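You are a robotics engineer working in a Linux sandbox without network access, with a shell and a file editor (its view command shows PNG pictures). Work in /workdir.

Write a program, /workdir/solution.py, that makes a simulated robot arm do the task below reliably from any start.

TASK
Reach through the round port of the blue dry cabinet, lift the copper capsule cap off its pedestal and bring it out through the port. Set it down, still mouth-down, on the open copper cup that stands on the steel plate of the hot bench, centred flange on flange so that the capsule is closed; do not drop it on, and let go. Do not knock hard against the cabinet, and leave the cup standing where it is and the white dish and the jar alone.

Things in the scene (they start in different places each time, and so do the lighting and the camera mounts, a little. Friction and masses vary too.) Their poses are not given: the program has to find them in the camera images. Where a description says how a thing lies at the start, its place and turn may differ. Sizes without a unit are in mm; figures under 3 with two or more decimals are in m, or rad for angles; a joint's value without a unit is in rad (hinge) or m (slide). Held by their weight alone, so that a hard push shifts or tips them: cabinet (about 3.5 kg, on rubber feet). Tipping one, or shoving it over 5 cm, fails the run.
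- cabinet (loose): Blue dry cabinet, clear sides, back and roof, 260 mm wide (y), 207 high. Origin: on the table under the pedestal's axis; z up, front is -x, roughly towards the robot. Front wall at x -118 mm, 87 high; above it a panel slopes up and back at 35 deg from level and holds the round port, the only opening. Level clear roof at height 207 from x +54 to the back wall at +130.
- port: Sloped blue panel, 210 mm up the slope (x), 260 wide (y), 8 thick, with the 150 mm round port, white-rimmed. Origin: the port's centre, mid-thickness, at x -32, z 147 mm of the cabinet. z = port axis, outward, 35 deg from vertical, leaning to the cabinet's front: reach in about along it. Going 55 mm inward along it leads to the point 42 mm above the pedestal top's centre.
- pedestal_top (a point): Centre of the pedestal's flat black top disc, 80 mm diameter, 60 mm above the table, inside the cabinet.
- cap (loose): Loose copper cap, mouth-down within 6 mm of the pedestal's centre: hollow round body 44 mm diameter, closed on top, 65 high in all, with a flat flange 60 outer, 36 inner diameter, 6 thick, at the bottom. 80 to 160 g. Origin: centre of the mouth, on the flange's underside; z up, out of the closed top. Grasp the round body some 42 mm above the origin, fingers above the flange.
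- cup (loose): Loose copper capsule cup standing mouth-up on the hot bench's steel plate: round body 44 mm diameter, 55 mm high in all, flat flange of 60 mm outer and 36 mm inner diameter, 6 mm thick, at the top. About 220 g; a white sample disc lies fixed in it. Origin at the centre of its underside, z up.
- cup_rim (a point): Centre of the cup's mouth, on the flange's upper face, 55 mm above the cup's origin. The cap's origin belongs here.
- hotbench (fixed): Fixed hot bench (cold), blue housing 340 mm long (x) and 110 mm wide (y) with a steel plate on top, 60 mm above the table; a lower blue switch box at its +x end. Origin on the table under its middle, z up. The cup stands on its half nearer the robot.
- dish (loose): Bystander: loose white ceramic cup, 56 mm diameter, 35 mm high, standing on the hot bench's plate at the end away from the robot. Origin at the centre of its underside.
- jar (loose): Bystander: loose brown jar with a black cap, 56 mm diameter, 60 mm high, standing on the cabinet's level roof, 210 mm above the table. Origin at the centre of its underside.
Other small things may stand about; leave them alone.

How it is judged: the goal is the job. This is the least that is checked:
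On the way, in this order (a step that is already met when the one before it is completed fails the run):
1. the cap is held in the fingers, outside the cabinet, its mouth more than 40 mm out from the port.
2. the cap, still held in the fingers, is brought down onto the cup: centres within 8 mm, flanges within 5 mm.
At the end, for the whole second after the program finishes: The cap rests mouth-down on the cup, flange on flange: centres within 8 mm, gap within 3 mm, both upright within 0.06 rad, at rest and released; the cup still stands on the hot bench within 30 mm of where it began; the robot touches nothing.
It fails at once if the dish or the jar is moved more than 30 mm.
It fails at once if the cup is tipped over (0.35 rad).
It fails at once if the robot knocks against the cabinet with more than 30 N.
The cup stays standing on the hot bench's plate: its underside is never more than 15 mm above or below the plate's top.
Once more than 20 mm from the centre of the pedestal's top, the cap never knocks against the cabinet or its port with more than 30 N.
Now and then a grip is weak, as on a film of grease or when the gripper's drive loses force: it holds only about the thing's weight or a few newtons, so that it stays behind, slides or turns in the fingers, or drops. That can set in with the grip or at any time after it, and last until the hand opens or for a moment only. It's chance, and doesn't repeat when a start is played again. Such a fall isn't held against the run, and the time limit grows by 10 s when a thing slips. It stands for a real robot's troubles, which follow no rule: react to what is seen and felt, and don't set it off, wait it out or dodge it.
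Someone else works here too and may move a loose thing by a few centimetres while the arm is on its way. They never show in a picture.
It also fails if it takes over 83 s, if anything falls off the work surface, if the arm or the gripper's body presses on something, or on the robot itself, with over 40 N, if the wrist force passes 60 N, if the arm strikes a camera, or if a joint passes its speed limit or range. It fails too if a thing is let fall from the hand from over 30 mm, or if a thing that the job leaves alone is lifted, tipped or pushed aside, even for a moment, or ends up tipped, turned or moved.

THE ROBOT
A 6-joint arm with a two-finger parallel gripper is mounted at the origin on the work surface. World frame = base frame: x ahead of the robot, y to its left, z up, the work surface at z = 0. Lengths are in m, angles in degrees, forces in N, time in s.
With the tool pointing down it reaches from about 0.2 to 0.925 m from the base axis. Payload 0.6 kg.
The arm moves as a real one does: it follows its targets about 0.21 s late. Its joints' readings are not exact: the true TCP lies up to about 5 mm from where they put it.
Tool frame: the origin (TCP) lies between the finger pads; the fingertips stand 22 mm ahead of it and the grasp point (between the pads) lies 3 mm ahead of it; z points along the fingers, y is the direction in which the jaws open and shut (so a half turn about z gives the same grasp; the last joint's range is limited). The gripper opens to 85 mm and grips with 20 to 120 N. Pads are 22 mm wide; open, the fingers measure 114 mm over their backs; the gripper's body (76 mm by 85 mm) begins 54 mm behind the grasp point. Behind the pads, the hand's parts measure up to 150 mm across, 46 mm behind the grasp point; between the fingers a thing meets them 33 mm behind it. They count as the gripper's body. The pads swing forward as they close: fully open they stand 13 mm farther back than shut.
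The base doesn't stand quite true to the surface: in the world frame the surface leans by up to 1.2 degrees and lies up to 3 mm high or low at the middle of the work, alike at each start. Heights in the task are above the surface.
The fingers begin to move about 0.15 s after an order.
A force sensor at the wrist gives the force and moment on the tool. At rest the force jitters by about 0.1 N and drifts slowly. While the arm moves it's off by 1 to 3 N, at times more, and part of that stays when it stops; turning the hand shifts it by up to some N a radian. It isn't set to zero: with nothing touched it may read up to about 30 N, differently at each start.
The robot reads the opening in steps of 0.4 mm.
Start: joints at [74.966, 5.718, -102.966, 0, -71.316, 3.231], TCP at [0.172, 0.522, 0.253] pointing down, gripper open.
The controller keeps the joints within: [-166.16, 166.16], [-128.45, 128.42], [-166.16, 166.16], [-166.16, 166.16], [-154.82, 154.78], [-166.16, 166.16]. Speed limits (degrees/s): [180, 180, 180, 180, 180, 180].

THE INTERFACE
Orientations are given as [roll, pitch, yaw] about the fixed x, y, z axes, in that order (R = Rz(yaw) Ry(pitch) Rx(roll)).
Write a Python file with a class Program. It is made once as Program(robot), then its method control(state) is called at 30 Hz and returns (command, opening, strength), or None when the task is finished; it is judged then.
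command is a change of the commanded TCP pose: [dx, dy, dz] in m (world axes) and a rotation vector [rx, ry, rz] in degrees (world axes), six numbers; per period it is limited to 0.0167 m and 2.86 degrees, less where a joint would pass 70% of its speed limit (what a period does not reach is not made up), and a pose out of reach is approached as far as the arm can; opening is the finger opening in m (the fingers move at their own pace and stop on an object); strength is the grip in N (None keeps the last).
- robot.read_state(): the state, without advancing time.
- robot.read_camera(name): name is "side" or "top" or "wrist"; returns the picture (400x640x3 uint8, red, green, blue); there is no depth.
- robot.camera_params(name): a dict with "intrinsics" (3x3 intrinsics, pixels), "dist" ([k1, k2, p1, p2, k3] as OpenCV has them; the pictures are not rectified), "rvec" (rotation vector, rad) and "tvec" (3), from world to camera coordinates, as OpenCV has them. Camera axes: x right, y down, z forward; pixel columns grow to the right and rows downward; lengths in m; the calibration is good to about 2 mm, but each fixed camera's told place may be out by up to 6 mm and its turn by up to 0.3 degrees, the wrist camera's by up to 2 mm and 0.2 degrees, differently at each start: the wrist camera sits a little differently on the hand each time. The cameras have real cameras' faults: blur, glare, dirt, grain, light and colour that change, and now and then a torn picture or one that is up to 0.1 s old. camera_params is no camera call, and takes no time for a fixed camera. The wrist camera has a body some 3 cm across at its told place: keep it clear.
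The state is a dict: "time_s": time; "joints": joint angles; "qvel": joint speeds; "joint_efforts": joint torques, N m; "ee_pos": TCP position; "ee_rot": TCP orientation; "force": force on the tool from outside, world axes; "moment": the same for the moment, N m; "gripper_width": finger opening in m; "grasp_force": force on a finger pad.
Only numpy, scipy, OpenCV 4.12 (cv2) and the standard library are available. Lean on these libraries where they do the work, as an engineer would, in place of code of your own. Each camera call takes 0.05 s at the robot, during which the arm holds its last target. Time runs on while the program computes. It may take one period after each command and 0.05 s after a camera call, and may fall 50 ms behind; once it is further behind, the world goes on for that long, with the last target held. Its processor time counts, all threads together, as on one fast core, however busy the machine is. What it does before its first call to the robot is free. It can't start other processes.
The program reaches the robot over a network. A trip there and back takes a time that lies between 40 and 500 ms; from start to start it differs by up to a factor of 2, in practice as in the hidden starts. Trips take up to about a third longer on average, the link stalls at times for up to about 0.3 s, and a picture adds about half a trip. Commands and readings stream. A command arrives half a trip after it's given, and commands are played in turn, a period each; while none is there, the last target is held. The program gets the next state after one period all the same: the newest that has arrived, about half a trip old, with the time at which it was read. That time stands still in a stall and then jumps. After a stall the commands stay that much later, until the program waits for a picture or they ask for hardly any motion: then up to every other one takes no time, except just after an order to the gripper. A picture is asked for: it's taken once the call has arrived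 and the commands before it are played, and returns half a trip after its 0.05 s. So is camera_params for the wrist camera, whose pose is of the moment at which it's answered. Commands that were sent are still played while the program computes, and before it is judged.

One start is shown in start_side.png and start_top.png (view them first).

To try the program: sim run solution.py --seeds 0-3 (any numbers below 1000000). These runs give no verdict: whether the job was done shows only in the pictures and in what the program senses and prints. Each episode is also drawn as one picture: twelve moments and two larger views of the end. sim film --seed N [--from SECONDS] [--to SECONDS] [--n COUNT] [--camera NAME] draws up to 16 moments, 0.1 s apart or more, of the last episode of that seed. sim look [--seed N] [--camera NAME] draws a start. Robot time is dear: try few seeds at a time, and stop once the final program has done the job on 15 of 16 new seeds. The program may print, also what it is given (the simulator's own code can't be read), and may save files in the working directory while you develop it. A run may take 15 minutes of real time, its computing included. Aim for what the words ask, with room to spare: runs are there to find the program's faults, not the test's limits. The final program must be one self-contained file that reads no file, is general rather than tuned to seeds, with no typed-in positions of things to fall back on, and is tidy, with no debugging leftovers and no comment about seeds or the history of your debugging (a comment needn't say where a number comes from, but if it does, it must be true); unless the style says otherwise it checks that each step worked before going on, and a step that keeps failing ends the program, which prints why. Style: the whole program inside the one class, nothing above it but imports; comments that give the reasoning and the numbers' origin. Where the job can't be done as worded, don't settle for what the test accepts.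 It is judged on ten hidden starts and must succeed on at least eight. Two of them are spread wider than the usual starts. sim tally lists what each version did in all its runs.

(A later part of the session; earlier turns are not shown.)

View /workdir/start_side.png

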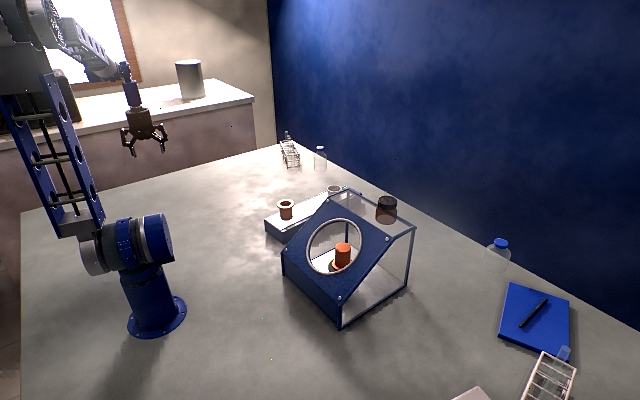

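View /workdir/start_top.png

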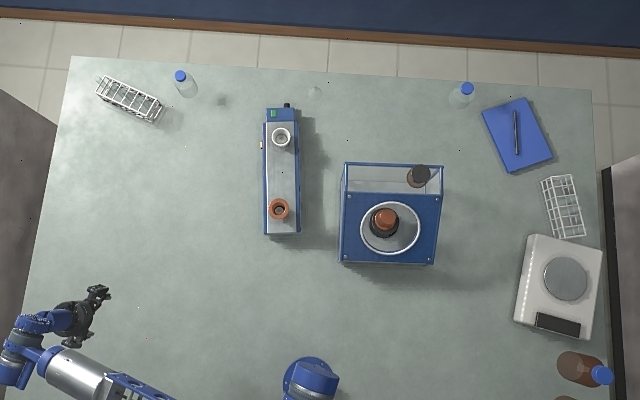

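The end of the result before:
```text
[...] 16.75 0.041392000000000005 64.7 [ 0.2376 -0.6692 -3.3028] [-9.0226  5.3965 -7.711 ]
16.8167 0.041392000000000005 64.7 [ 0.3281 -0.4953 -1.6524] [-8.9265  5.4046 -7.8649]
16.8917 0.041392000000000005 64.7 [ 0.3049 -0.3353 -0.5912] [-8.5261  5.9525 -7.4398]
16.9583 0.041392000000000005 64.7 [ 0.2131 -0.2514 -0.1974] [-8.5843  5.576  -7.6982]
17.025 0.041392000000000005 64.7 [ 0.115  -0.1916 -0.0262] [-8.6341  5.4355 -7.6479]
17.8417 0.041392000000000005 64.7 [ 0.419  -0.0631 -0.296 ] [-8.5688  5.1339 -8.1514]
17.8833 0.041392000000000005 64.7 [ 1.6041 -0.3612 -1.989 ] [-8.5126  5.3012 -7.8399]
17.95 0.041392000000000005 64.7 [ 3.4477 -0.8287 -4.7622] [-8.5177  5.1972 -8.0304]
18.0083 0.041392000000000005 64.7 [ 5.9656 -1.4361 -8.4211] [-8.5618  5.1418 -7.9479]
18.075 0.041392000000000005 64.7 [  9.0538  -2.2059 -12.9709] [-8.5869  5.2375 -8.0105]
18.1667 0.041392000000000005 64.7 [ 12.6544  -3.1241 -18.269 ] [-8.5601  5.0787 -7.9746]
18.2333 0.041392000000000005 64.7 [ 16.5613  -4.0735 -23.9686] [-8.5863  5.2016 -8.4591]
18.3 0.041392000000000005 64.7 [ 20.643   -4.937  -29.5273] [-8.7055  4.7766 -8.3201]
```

```bash
cd /workdir; cat > dev/t2.py <<'E'
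import pickle,numpy as np,cv2
np.set_printoptions(precision=2,suppress=True,linewidth=150)
D=[pickle.load(open(f'data/start{i}.pkl','rb')) for i in range(12)]
ims=[cv2.resize(x['wrist'][0][...,::-1],None,fx=.6,fy=.6,interpolation=cv2.INTER_NEAREST) for x in D]
print([np.median(x['wrist'][0].reshape(-1,3),0) for x in D])
cv2.imwrite(f'pics/m.png',np.vstack([np.hstack(ims[i:i+4]) for i in (0,4,8)]))
log,sh,_,_=pickle.load(open(f'data/p1_72234.pkl','rb'))
for l in log[300:332]: print(l[0]['time_s'],round(l[0]['gripper_width'],4),round(l[0]['grasp_force'],1),(l[0]['ee_pos']-l[1])*1000,l[0]['force'])
E
python3 dev/t2.py
```

View /workdir/pics/m.png

```text
[array([198., 202., 197.]), array([ 98., 103., 106.]), array([133., 133., 127.]), array([108., 109., 114.]), array([130., 141., 139.]), array([103.,  99., 101.]), array([137., 145., 147.]), array([108., 124., 137.]), array([128., 130., 135.]), array([131., 130., 132.]), array([140., 141., 145.]), array([132., 144., 139.])]
12.7 0.0601 0.0 [-1.27  0.29  2.17] [-8.47  5.01 -6.87]
12.725 0.0601 0.0 [-1.05  0.23  1.86] [-8.6   5.16 -6.69]
12.75 0.0601 0.0 [-0.86  0.19  1.57] [-8.5   5.33 -6.53]
12.7833 0.0601 0.0 [-0.65  0.14  1.28] [-8.35  5.36 -6.45]
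12.8167 0.0601 0.0 [-0.48  0.12  1.06] [-8.35  5.36 -6.22]
12.85 0.0601 0.0 [-0.36  0.11  0.88] [-8.62  5.55 -6.43]
12.8833 0.0601 0.0 [-0.25  0.08  0.77] [-8.37  5.54 -6.24]
12.9167 0.0601 0.0 [-0.19  0.1   0.7 ] [-8.85  5.56 -6.48]
12.9583 0.0601 0.0 [-0.13  0.07  0.59] [-8.61  5.6  -6.41]
12.9917 0.0601 0.0 [-0.09  0.1   0.58] [-8.59  5.5  -6.61]
13.025 0.0601 0.0 [-0.05  0.1   0.56] [-8.59  5.68 -6.38]
13.05 0.0601 0.0 [-0.04  0.09  0.52] [-8.41  5.56 -6.44]
13.8667 0.0601 0.0 [0.04 0.01 0.32] [-8.81  5.73 -6.43]
13.8833 0.0601 0.0 [0.03 0.   0.31] [-8.62  5.8  -6.62]
13.9 0.0601 0.0 [0.04 0.02 0.32] [-8.66  5.69 -6.52]
13.9333 0.0601 0.0 [0.02 0.03 0.31] [-8.8   5.84 -6.38]
13.9667 0.0601 0.0 [ 0.04 -0.01  0.3 ] [-8.63  5.85 -6.59]
14.0333 0.0601 0.0 [0.03 0.03 0.3 ] [-8.76  5.75 -6.49]
14.0667 0.0601 0.0 [0.03 0.02 0.31] [-8.76  5.66 -6.45]
14.1 0.0601 0.0 [0.04 0.   0.31] [-8.74  5.63 -6.5 ]
14.1333 0.0601 0.0 [0.04 0.01 0.31] [-8.61  5.72 -6.51]
14.1667 0.0601 0.0 [0.03 0.01 0.3 ] [-8.78  5.73 -6.55]
14.2 0.0601 0.0 [0.03 0.02 0.3 ] [-8.67  5.66 -6.42]
14.2333 0.0601 0.0 [0.04 0.01 0.31] [-8.72  5.76 -6.52]
14.2667 0.0577 0.0 [0.04 0.   0.3 ] [-8.63  5.82 -6.6 ]
14.3 0.0529 0.0 [0.03 0.01 0.31] [-8.71  5.68 -6.71]
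14.3083 0.0517 0.0 [0.03 0.01 0.31] [-8.69  5.78 -6.7 ]
14.3417 0.047 0.0 [0.04 0.01 0.32] [-8.7   5.85 -6.56]
14.375 0.0422 34.9 [ 0.11 -0.    0.48] [-12.01   3.43   3.92]
14.4083 0.0414 64.8 [0.38 0.24 0.67] [-9.79  5.11 -6.58]
14.4583 0.0414 64.8 [0.42 0.29 0.66] [-8.72  5.32 -6.54]
14.4917 0.0414 64.7 [0.42 0.29 0.66] [-8.95  5.16 -6.17]
```

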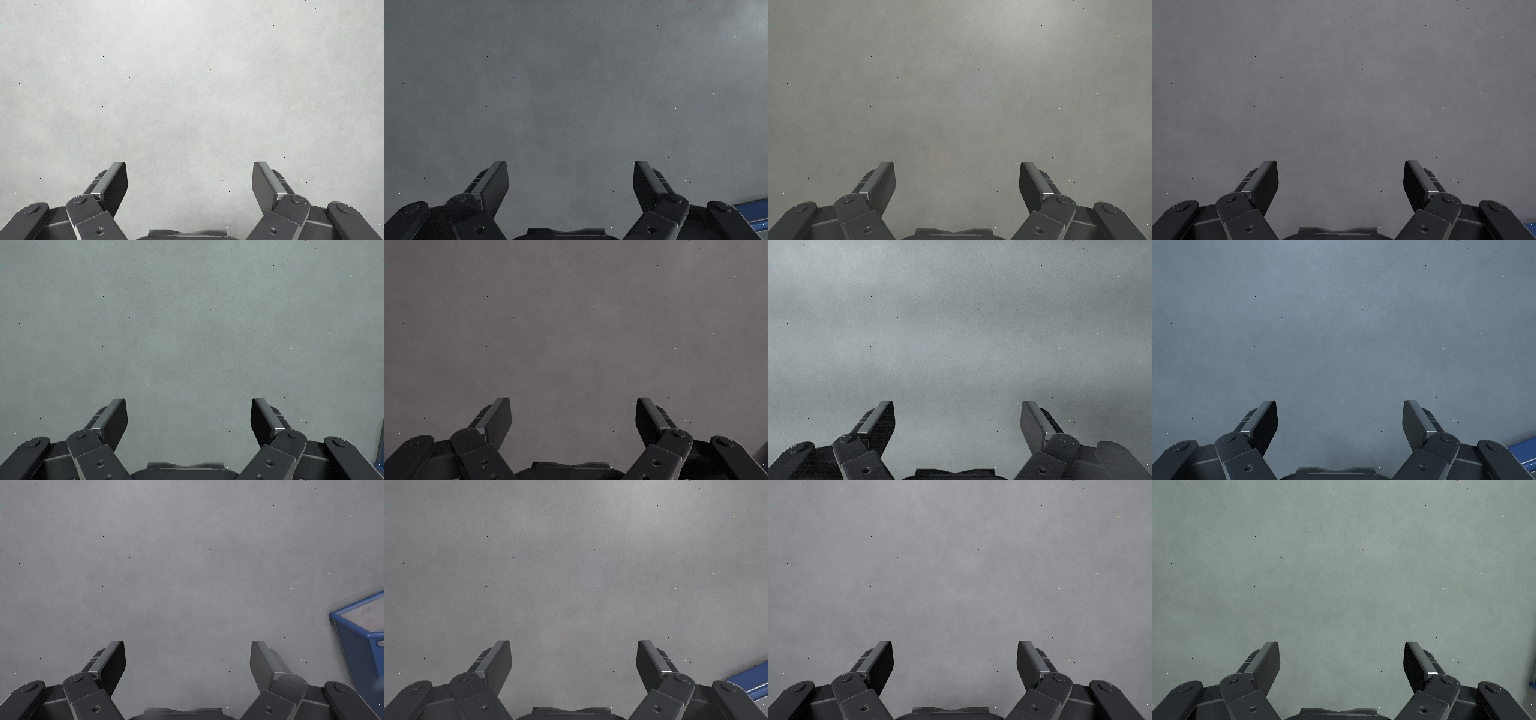

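```bash
cd /workdir; cat > solution.py <<'E'
from types import SimpleNamespace

import cv2
import numpy as np
from scipy.ndimage import gaussian_filter1d, uniform_filter1d
from scipy.optimize import least_squares
from scipy.spatial.transform import Rotation, Slerp


class Program:
    """Takes the cap out through the cabinet's port and closes the cup with it.

    The top camera gives rough places. Everything that has to be exact is measured with
    the wrist camera from close by, where the arm's own 5 mm error mostly cancels.
    The steps are generators that yield one command per period. Units: m, rad, N, s.
    """

    # Sizes from the task's description.
    RATE = 30
    UP = np.array([0.0, 0.0, 1.0])
    SLOPE = np.radians(35)
    PORT = np.array([-0.032, 0.0, 0.147])
    PEDESTAL_TOP = 0.060
    PLATE_TOP = 0.060
    CUP_HEIGHT = 0.055
    GRASP_AHEAD = 0.003
    # Cap and cup as two cylinders each: (radius, from, to), heights counted from the mouth.
    CAP = ((0.030, 0.0, 0.006), (0.022, 0.006, 0.065))
    CUP = ((0.030, -0.006, 0.0), (0.022, -0.055, -0.006))
    # Measured in wrist pictures: outer radius of the white rim, and how far up the slope
    # from the port's centre the blue panel ends.
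    RIM_RADIUS = 0.082
    PANEL_END = 0.105

    # Gripped at 42 mm, the cap's top edge is 1.5 mm from the tilted palm; at 45 mm, 4 mm.
    GRIP_HEIGHT = 0.045
    GRIP_FORCE = 70
    # Fully open, the hand is as wide as the port. At 58 mm it is 27 mm narrower and
    # still passes the 44 mm body with 7 mm on each side.
    NARROW = 0.058
    WIDE = 0.085
    # TCP height at which the held cap passes over the tallest thing, the jar (270 mm).
    TRAVEL_HEIGHT = 0.33

    class Failed(Exception):
        """A step cannot be made to work; the message says why."""

    def __init__(self, robot):
        self.robot = robot
        self.opening = self.WIDE
        self.white = {}
        self.steps = self._job()
        cv2.setNumThreads(1)

    # ------------------------------------------------------------------ pictures

    def _picture(self, name):
        """Takes a picture (arm at rest) and returns its colour maps and its camera."""
        image = self.robot.read_camera(name)
        params = self.robot.camera_params(name)
        # The median filter removes hot pixels, the blur most of the grain.
        rgb = cv2.GaussianBlur(cv2.medianBlur(image, 3).astype(np.float32), (0, 0), 0.8)
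        # The middle of each camera's first picture is mostly grey table, which sets the
        # white balance; after that it follows whatever still looks nearly grey.
        pixels = rgb[60:300:4, 100:540:4].reshape(-1, 3)
        if name in self.white:
            red, _, blue = (pixels / self.white[name]).T
            pixels = pixels[np.abs(red - blue) < 0.1 * (red + blue)]
        if len(pixels) > 500:
            grey = np.median(pixels, axis=0) + 1
            self.white[name] = grey / grey.mean()
        red, _, blue = cv2.split(rgb / self.white[name])
        turn = Rotation.from_rotvec(np.ravel(params["rvec"])).as_matrix()
        # Warmth is positive on copper, negative on blue paint and zero on grey at any
        # brightness; the 20 keeps the noise of black pixels out of it.
        return SimpleNamespace(
            chroma=red - blue, warmth=(red - blue) / (red + blue + 20),
            turn=turn, eye=-turn.T @ np.ravel(params["tvec"]),
            matrix=np.array(params["intrinsics"], float), dist=np.array(params["dist"], float))

    @staticmethod
    def _project(view, points):
        local = (points - view.eye).reshape(-1, 3) @ view.turn.T
        pixels, _ = cv2.projectPoints(local, np.zeros(3), np.zeros(3), view.matrix, view.dist)
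        return pixels.reshape(*points.shape[:-1], 2)

    @staticmethod
    def _point_at_height(view, pixel, height):
        flat = cv2.undistortPoints(np.reshape(pixel, (1, 1, 2)), view.matrix, view.dist)
        ray = view.turn.T @ np.append(flat, 1.0)
        return view.eye + ray * (height - view.eye[2]) / ray[2]

    @staticmethod
    def _sample(image, pixels):
        return cv2.remap(image, pixels.astype(np.float32), None, cv2.INTER_LINEAR,
                         borderMode=cv2.BORDER_REPLICATE)

    @staticmethod
    def _placed(points, poses):
        """Model points put at one or many poses (x, y, z, yaw)."""
        turns = Rotation.from_euler("z", -poses[..., 3]).as_matrix()
        return points @ turns + poses[..., None, :3]

    def _snap(self, image, pixels, normals, reach):
        """Moves pixels along their normals to the image's steepest fall.

        Returns the new pixels and which of them found a clear edge."""
        offsets = np.arange(-reach, reach + 0.1, 0.25)
        profiles = self._sample(image, pixels[:, None] + offsets[:, None] * normals[:, None])
        fall = -gaussian_filter1d(profiles, 3, axis=1, order=1, mode="nearest")
        strength = fall.max(axis=1)
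        clear = strength > 0.2 * np.percentile(strength, 75)
        return pixels + offsets[fall.argmax(axis=1), None] * normals, clear

    # ------------------------------------------------------------------ cabinet and bench

    def _panel_edges(self, inset):
        """Points on the panel's outer face, `inset` into the blue from its edges.

        In the cabinet's frame: 48 around the rim, then 12 on each of the upper edge,
        the lower edge and the two sides."""
        angle = np.linspace(0, 2 * np.pi, 48, endpoint=False) + 0.03
        run, one = np.linspace(-1, 1, 12), np.ones(12)
        flat = np.vstack(
            [np.c_[np.cos(angle), np.sin(angle)] * (self.RIM_RADIUS + inset)]
            + [np.c_[side * (self.PANEL_END - inset) * one, 0.10 * run] for side in (1, -1)]
            + [np.c_[0.08 * run, side * (0.130 - inset) * one] for side in (1, -1)])
        face = np.c_[flat, np.full(len(flat), 0.004)]
        return self.PORT + Rotation.from_euler("y", -self.SLOPE).apply(face)

    def _match_blue(self, view, blue, other, pose, shift, swing):
        """Finds the pose near `pose` that has `blue` points bluest against `other` points.

        A grid over +-shift and +-swing, then a finer one. Returns (contrast, pose)."""
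        blueness = np.maximum(-view.warmth, 0)
        for shift, swing in ((shift, swing), (0.004, 0.06)):
            moves = np.linspace(-shift, shift, max(5, int(shift / 0.003)))
            turns = np.linspace(-swing, swing, max(7, int(swing / 0.04)))
            poses = pose + np.stack(np.meshgrid(moves, moves, 0, turns), -1).reshape(-1, 4)
            on, off = (self._sample(blueness, self._project(view, self._placed(points, poses)))
                       for points in (blue, other))
            contrast = on.mean(axis=1) - off.mean(axis=1)
            pose = poses[contrast.argmax()]
        return contrast.max(), pose

    def _match_cabinet(self, view, pose, shift, swing):
        blue, other = self._panel_edges(0.007)[::3], self._panel_edges(-0.007)[::3]
        return self._match_blue(view, blue, other, pose, shift, swing)

    def _match_bench(self, view, place):
        """Looks for the housing's two blue strips, left and right of the steel plate."""
        def strips(*offsets):
            return np.array([[x, side * y, self.PLATE_TOP - 0.005] for y in offsets
                             for side in (1, -1) for x in (-0.045, 0.045, 0.07, 0.095)])
        return self._match_blue(view, strips(0.049), strips(0.033, 0.066),
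                                np.r_[place[:2], 0, 0], 0.035, 0.9)

    def _fit_cabinet(self, view, guess):
        """The cabinet's pose from the rim and the panel's upper edge, or None."""
        _, pose = self._match_cabinet(view, guess, 0.05, 0.2)
        edge, inner = self._panel_edges(0.0)[:60], self._panel_edges(0.001)[:60]
        for reach in (10, 4):
            pixels = self._project(view, self._placed(edge, pose))
            normals = self._project(view, self._placed(inner, pose)) - pixels
            normals /= np.linalg.norm(normals, axis=1, keepdims=True)
            found, clear = self._snap(view.chroma, pixels, normals, reach)

            def misfit(trial):
                gaps = (self._project(view, self._placed(edge, trial)) - found) * normals
                # The surface is within about 10 mm of z = 0, given its lean.
                return np.append(gaps.sum(axis=1)[clear], trial[2] / 0.01)

            fit = least_squares(misfit, pose, loss="cauchy", f_scale=reach / 4, x_scale=0.01)
            pose = fit.x
        return pose if np.sum(np.abs(fit.fun) < 1.5) > len(edge) / 2 else None

    # ------------------------------------------------------------------ cap and cup

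    @staticmethod
    def _copper_blobs(warmth, least_warmth, least_area):
        mask = cv2.morphologyEx((warmth > least_warmth).astype(np.uint8), cv2.MORPH_OPEN,
                                np.ones((3, 3), np.uint8))
        blobs = []
        for outline in cv2.findContours(mask, cv2.RETR_EXTERNAL, cv2.CHAIN_APPROX_NONE)[0]:
            moments = cv2.moments(outline)
            if moments["m00"] > least_area:
                centre = np.array([moments["m10"], moments["m01"]]) / moments["m00"]
                blobs.append(SimpleNamespace(centre=centre, area=moments["m00"],
                                             outline=outline[:, 0].astype(float)))
        return blobs

    def _blob_edge(self, view, blob):
        """About 120 points of the blob's outline, moved onto the true colour edge."""
        outline = gaussian_filter1d(blob.outline, 2, axis=0, mode="wrap")
        along = gaussian_filter1d(blob.outline, 3, axis=0, order=1, mode="wrap")
        normals = along[:, ::-1] * [-1, 1] / (np.linalg.norm(along, axis=1, keepdims=True) + 1e-9)
        step = max(1, len(outline) // 120)
        found, clear = self._snap(view.chroma, outline[::step], normals[::step], 4)
        return found[clear]

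    def _cylinder_pixels(self, view, shape, mouth, axis):
        """For each of the shape's cylinders, the picture of its two end circles."""
        first = np.cross(axis, [0.6, 0.64, 0.48])  # any direction that is not along the axis
        first /= np.linalg.norm(first)
        angle = np.linspace(0, 2 * np.pi, 48, endpoint=False)[:, None]
        circle = np.cos(angle) * first + np.sin(angle) * np.cross(axis, first)
        return self._project(view, np.array([
            np.vstack([mouth + height * axis + radius * circle for height in heights])
            for radius, *heights in shape]))

    def _outside_by(self, view, shape, mouth, axis, pixels):
        """Signed distance of pixels from the shape's silhouette.

        A cylinder's silhouette is convex, so the distance is the largest over its
        tangent lines; the union of the cylinders takes the smallest of those."""
        angle = np.linspace(0, 2 * np.pi, 72, endpoint=False)
        directions = np.array([np.cos(angle), np.sin(angle)])
        extent = (self._cylinder_pixels(view, shape, mouth, axis) @ directions).max(axis=1)
        return (pixels @ directions - extent[:, None]).max(axis=2).min(axis=0)

    def _fit_copper(self, view, edge, shape, mouth, axis, tilt_doubt=0.003):
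        """Fits a shape's mouth and axis to edge points, starting from the given ones.

        The result's `share` is the part of the edge that lies on the silhouette; the
        robust loss lets the rest go, such as stretches hidden by the fingers."""
        across = np.linalg.svd(axis[None])[2][1:]
        doubt = np.array([0.05, 0.05, 0.01, tilt_doubt, tilt_doubt])

        def posed(change):
            return mouth + change[:3], Rotation.from_rotvec(change[3:] @ across).apply(axis)

        def misfit(change, scale):
            gaps = self._outside_by(view, shape, *posed(change), edge)
            return np.r_[np.sign(gaps) * scale * np.sqrt(np.log1p((gaps / scale) ** 2)),
                         change / doubt]

        change = np.zeros(5)
        for scale in (5.0, 1.0):
            fit = least_squares(misfit, change, args=(scale,), ftol=1e-3, max_nfev=20,
                                x_scale=[0.01, 0.01, 0.01, 0.2, 0.2])
            change = fit.x
        mouth, axis = posed(change)
        return SimpleNamespace(mouth=mouth, axis=axis, cost=fit.cost,
                               share=np.mean(np.abs(fit.fun[:-5]) < 1.1))
E
cat > dev/off.py <<'E'
import sys,pickle,numpy as np,cv2,time
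sys.path.insert(0,'/workdir')
from solution import Program, Rotation
np.set_printoptions(precision=1,suppress=True,linewidth=170)
class Fake:
    def read_camera(s,n): return s.im
    def camera_params(s,n): return s.p
def mk():
    P=Program.__new__(Program); P.robot=Fake(); P.white={}; return P
def view(P,im,p,n='wrist'):
    P.robot.im,P.robot.p=im,p; return P._picture(n)
def draw(im,pts,col,f=2):
    for q in np.reshape(pts,(-1,2)): cv2.circle(im,tuple(np.round((q+.5)*f-.5).astype(int)),1,col,-1)
E
cat > dev/t3.py <<'E'
from off import *
out=[]
for k,sd in ((8625,3),(48936,4),(72234,11)):
    P=mk(); view(P,*pickle.load(open(f'data/start{sd}.pkl','rb'))['wrist'])
    log,sh,cab,cup=pickle.load(open(f'data/p1_{k}.pkl','rb'))
    print('coarse',cab*1000,cup*1000)
    for t,im,p,st in sh:
        if t in('top','outs','cups','cupt'): continue
        v=view(P,im,p); I=cv2.resize(im[...,::-1],None,fx=2,fy=2); t0=time.time()
        if t in('far','near','mid','out'):
            c=P._fit_cabinet(v,np.r_[cab[:2],0,cab[2]]); print(t,'cab',None if c is None else c*[1000,1000,1000,57.3],round(time.time()-t0,3))
            if c is not None: draw(I,P._project(v,P._placed(P._panel_edges(0),c)),(0,0,255))
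        m=np.r_[cab[:2],.06] if t in('far','near','mid','in') else st['ee_pos']-[0,0,.045]
        B=P._copper_blobs(v.warmth,.14,500); u=P._project(v,m+[0,0,.035]); b=min(B,key=lambda b:np.linalg.norm(b.centre-u))
        m=P._point_at_height(v,b.centre,m[2]+.035)-[0,0,.035]; e=P._blob_edge(v,b); t0=time.time()
        f=P._fit_copper(v,e,P.CAP,m,P.UP); t1=time.time()-t0; g=P._fit_copper(v,e,P.CAP,m,P.UP,.1)
        print(t,'   cap',f.mouth*1000,(f.mouth-st['ee_pos'])*1000,round(f.share,2),'free',(g.mouth-st['ee_pos'])*1000,g.axis*57.3,round(g.share,2),round(t1,3))
        draw(I,e,(0,255,0)); draw(I,P._cylinder_pixels(v,P.CAP,f.mouth,f.axis),(255,255,0))
        if t=='cup':
            u=P._project(v,cup); b=min(B,key=lambda b:np.linalg.norm(b.centre-u)); e=P._blob_edge(v,b)
            f=P._fit_copper(v,e,P.CUP,np.r_[cup[:2],.115],P.UP); print('   CUP',f.mouth*1000,f.share)
            draw(I,e,(0,255,0)); draw(I,P._cylinder_pixels(v,P.CUP,f.mouth,f.axis),(255,255,0))
        if t in('far','near','cup') and sd!=11: out.append(I[:,320:960])
cv2.imwrite('pics/m.png',np.vstack([np.hstack(out[:3]),np.hstack(out[3:])]))
E
python3 dev/t3.py
```

View /workdir/pics/m.png

```text
coarse [ 605.3 -337.7   34.9] [499.   87.7 100. ]
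far cab [ 603.  -336.8   -2.4    1.7] 0.054
far    cap [ 602.2 -337.    49. ] [ 111.5    4.7 -220.2] 1.0 free [ 111.5    4.9 -220.3] [ 0.1 -0.5 57.3] 1.0 0.015
near cab [ 603.1 -336.6   -2.1    1.7] 0.044
near    cap [ 601.  -337.    51.8] [  58.8    3.  -143.6] 0.99 free [  58.8    3.2 -144.6] [ 0.5 -0.4 57.3] 1.0 0.011
mid cab [ 603.8 -336.7   -2.4    1.5] 0.047
mid    cap [ 600.1 -337.2   54.1] [ 23.5   1.6 -92.2] 0.99 free [ 23.4   1.7 -93.1] [ 0.7 -0.5 57.3] 0.99 0.011
in    cap [ 600.5 -337.6   53.2] [ -4.8   0.1 -52.1] 0.98 free [ -5.7  -0.1 -52.3] [ 0.9  0.3 57.3] 1.0 0.013
grip    cap [ 601.  -338.2   53.1] [ -4.5  -0.3 -52.4] 0.96 free [ -4.3   0.5 -52.4] [-0.2 -0.7 57.3] 0.96 0.012
lift    cap [ 600.7 -338.    64.8] [ -4.6  -0.3 -52.5] 0.96 free [ -3.6  -0.9 -52.5] [-0.9  0.6 57.3] 0.96 0.014
out cab [ 603.4 -337.    -2.1    1.6] 0.049
out    cap [ 497.6 -341.5  211.5] [ -4.5  -0.2 -53.1] 0.99 free [ -5.6   0.8 -53.1] [ 1.1 -0.9 57.3] 0.99 0.014
cup    cap [414.6  87.7 147.1] [ -4.5  -0.  -53.3] 0.99 free [ -5.2  -0.4 -53.5] [ 0.8  0.4 57.3] 0.99 0.013
   CUP [501.7  89.2 108. ] 0.8032786885245902
over    cap [494.5  87.7 127. ] [ -4.4  -0.  -53.3] 0.99 free [ -5.   -0.4 -53.5] [ 0.6  0.3 57.3] 0.99 0.011
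coarse [ 599.3  241.8 -209.4] [ 585.5 -271.4  100. ]
far cab [607.5 240.6  -0.3 -12.5] 0.041
far    cap [611.1 243.4  51.3] [ 123.9  -22.3 -218. ] 1.0 free [ 123.8  -22.1 -217. ] [-0.6 -0.3 57.3] 1.0 0.011
near cab [607.4 240.9   0.4 -12.5] 0.041
near    cap [610.1 243.9  53.9] [  72.5  -11.  -141.5] 1.0 free [  72.5  -10.9 -141.4] [-0.1 -0.3 57.3] 1.0 0.01
mid cab None 0.054
mid    cap [608.6 244.3  55.8] [ 37.3  -3.5 -90.4] 1.0 free [ 37.3  -3.4 -90.8] [ 0.3 -0.4 57.3] 1.0 0.011
in    cap [607.9 244.4  56.2] [  8.6   2.6 -49.1] 0.98 free [  8.4   2.7 -49.8] [ 0.8 -0.2 57.3] 0.99 0.013
grip    cap [608.5 240.4  55.8] [  8.7  -1.8 -50. ] 0.9 free [  8.4  -1.6 -51.1] [ 1.1 -0.5 57.3] 0.92 0.012
lift    cap [607.9 240.   67.2] [  8.6  -1.8 -50.1] 0.89 free [  8.3  -1.5 -51.1] [ 1.1 -0.5 57.3] 0.93 0.012
out cab [608.  240.8   0.4 -12.6] 0.036
out    cap [507.2 261.5 214.6] [  8.8  -1.8 -50.1] 0.94 free [  8.6  -1.6 -50.9] [ 0.8 -0.5 57.3] 0.94 0.012
cup    cap [ 514.7 -271.3  149.9] [  9.1   0.2 -50.4] 0.59 free [  9.2   0.5 -34.1] [21.4 -2.  53.1] 0.24 0.022
   CUP [ 596.1 -273.2  102.1] 0.35658914728682173
over    cap [ 594.6 -271.4  130. ] [  9.    0.1 -50.3] 0.95 free [  8.8   0.2 -50.9] [ 0.7 -0.2 57.3] 0.94 0.012
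coarse [ 605.4  296.6 -244.3] [ 415.8 -212.5  100. ]
far cab [615.8 293.1  -0.7 -14.1] 0.038
far    cap [619.5 291.2  49.8] [ 125.3  -33.2 -219.3] 0.93 free [ 125.   -33.1 -217.7] [-0.8 -0.  57.3] 0.93 0.012
near cab [615.7 293.6  -0.  -14. ] 0.034
near    cap [617.8 292.   53.8] [  73.7  -19.8 -141.5] 0.98 free [  73.6  -19.8 -141.2] [-0.2  0.1 57.3] 0.98 0.01
mid cab None 0.039
mid    cap [616.6 292.8  55.2] [ 39.  -10.8 -91. ] 0.99 free [ 38.9 -10.8 -91.5] [ 0.3 -0.2 57.3] 0.97 0.01
in    cap [615.8 293.1  56.3] [ 10.4  -3.5 -49. ] 0.98 free [ 10.1  -3.4 -49.8] [ 0.9 -0.3 57.3] 0.98 0.012
grip    cap [616.6 293.7  55.9] [ 10.7  -3.2 -49.7] 0.88 free [ 10.5  -3.  -50.9] [ 1.1 -0.3 57.3] 0.89 0.013
lift    cap [616.  293.4  67.8] [ 10.6  -3.3 -49.5] 0.88 free [ 10.3  -3.2 -50.6] [ 1.2 -0.2 57.3] 0.88 0.013
out cab [616.1 293.5   0.3 -14.2] 0.031
out    cap [516.2 318.4 214.9] [ 10.9  -3.2 -49.9] 0.9 free [ 10.6  -3.1 -50.7] [ 0.9 -0.2 57.3] 0.9 0.013
cup    cap [ 347.3 -213.   150.5] [ 11.5  -0.4 -49.9] 0.56 free [ 10.9   0.4 -34.7] [22.7 -3.8 52.5] 0.21 0.024
   CUP [ 423.2 -213.5  107. ] 0.3492063492063492
over    cap [ 427.2 -213.   130.5] [ 11.3  -0.5 -49.8] 0.72 free [  9.   -0.5 -50.9] [ 3.1  0.1 57.2] 0.76 0.013
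```

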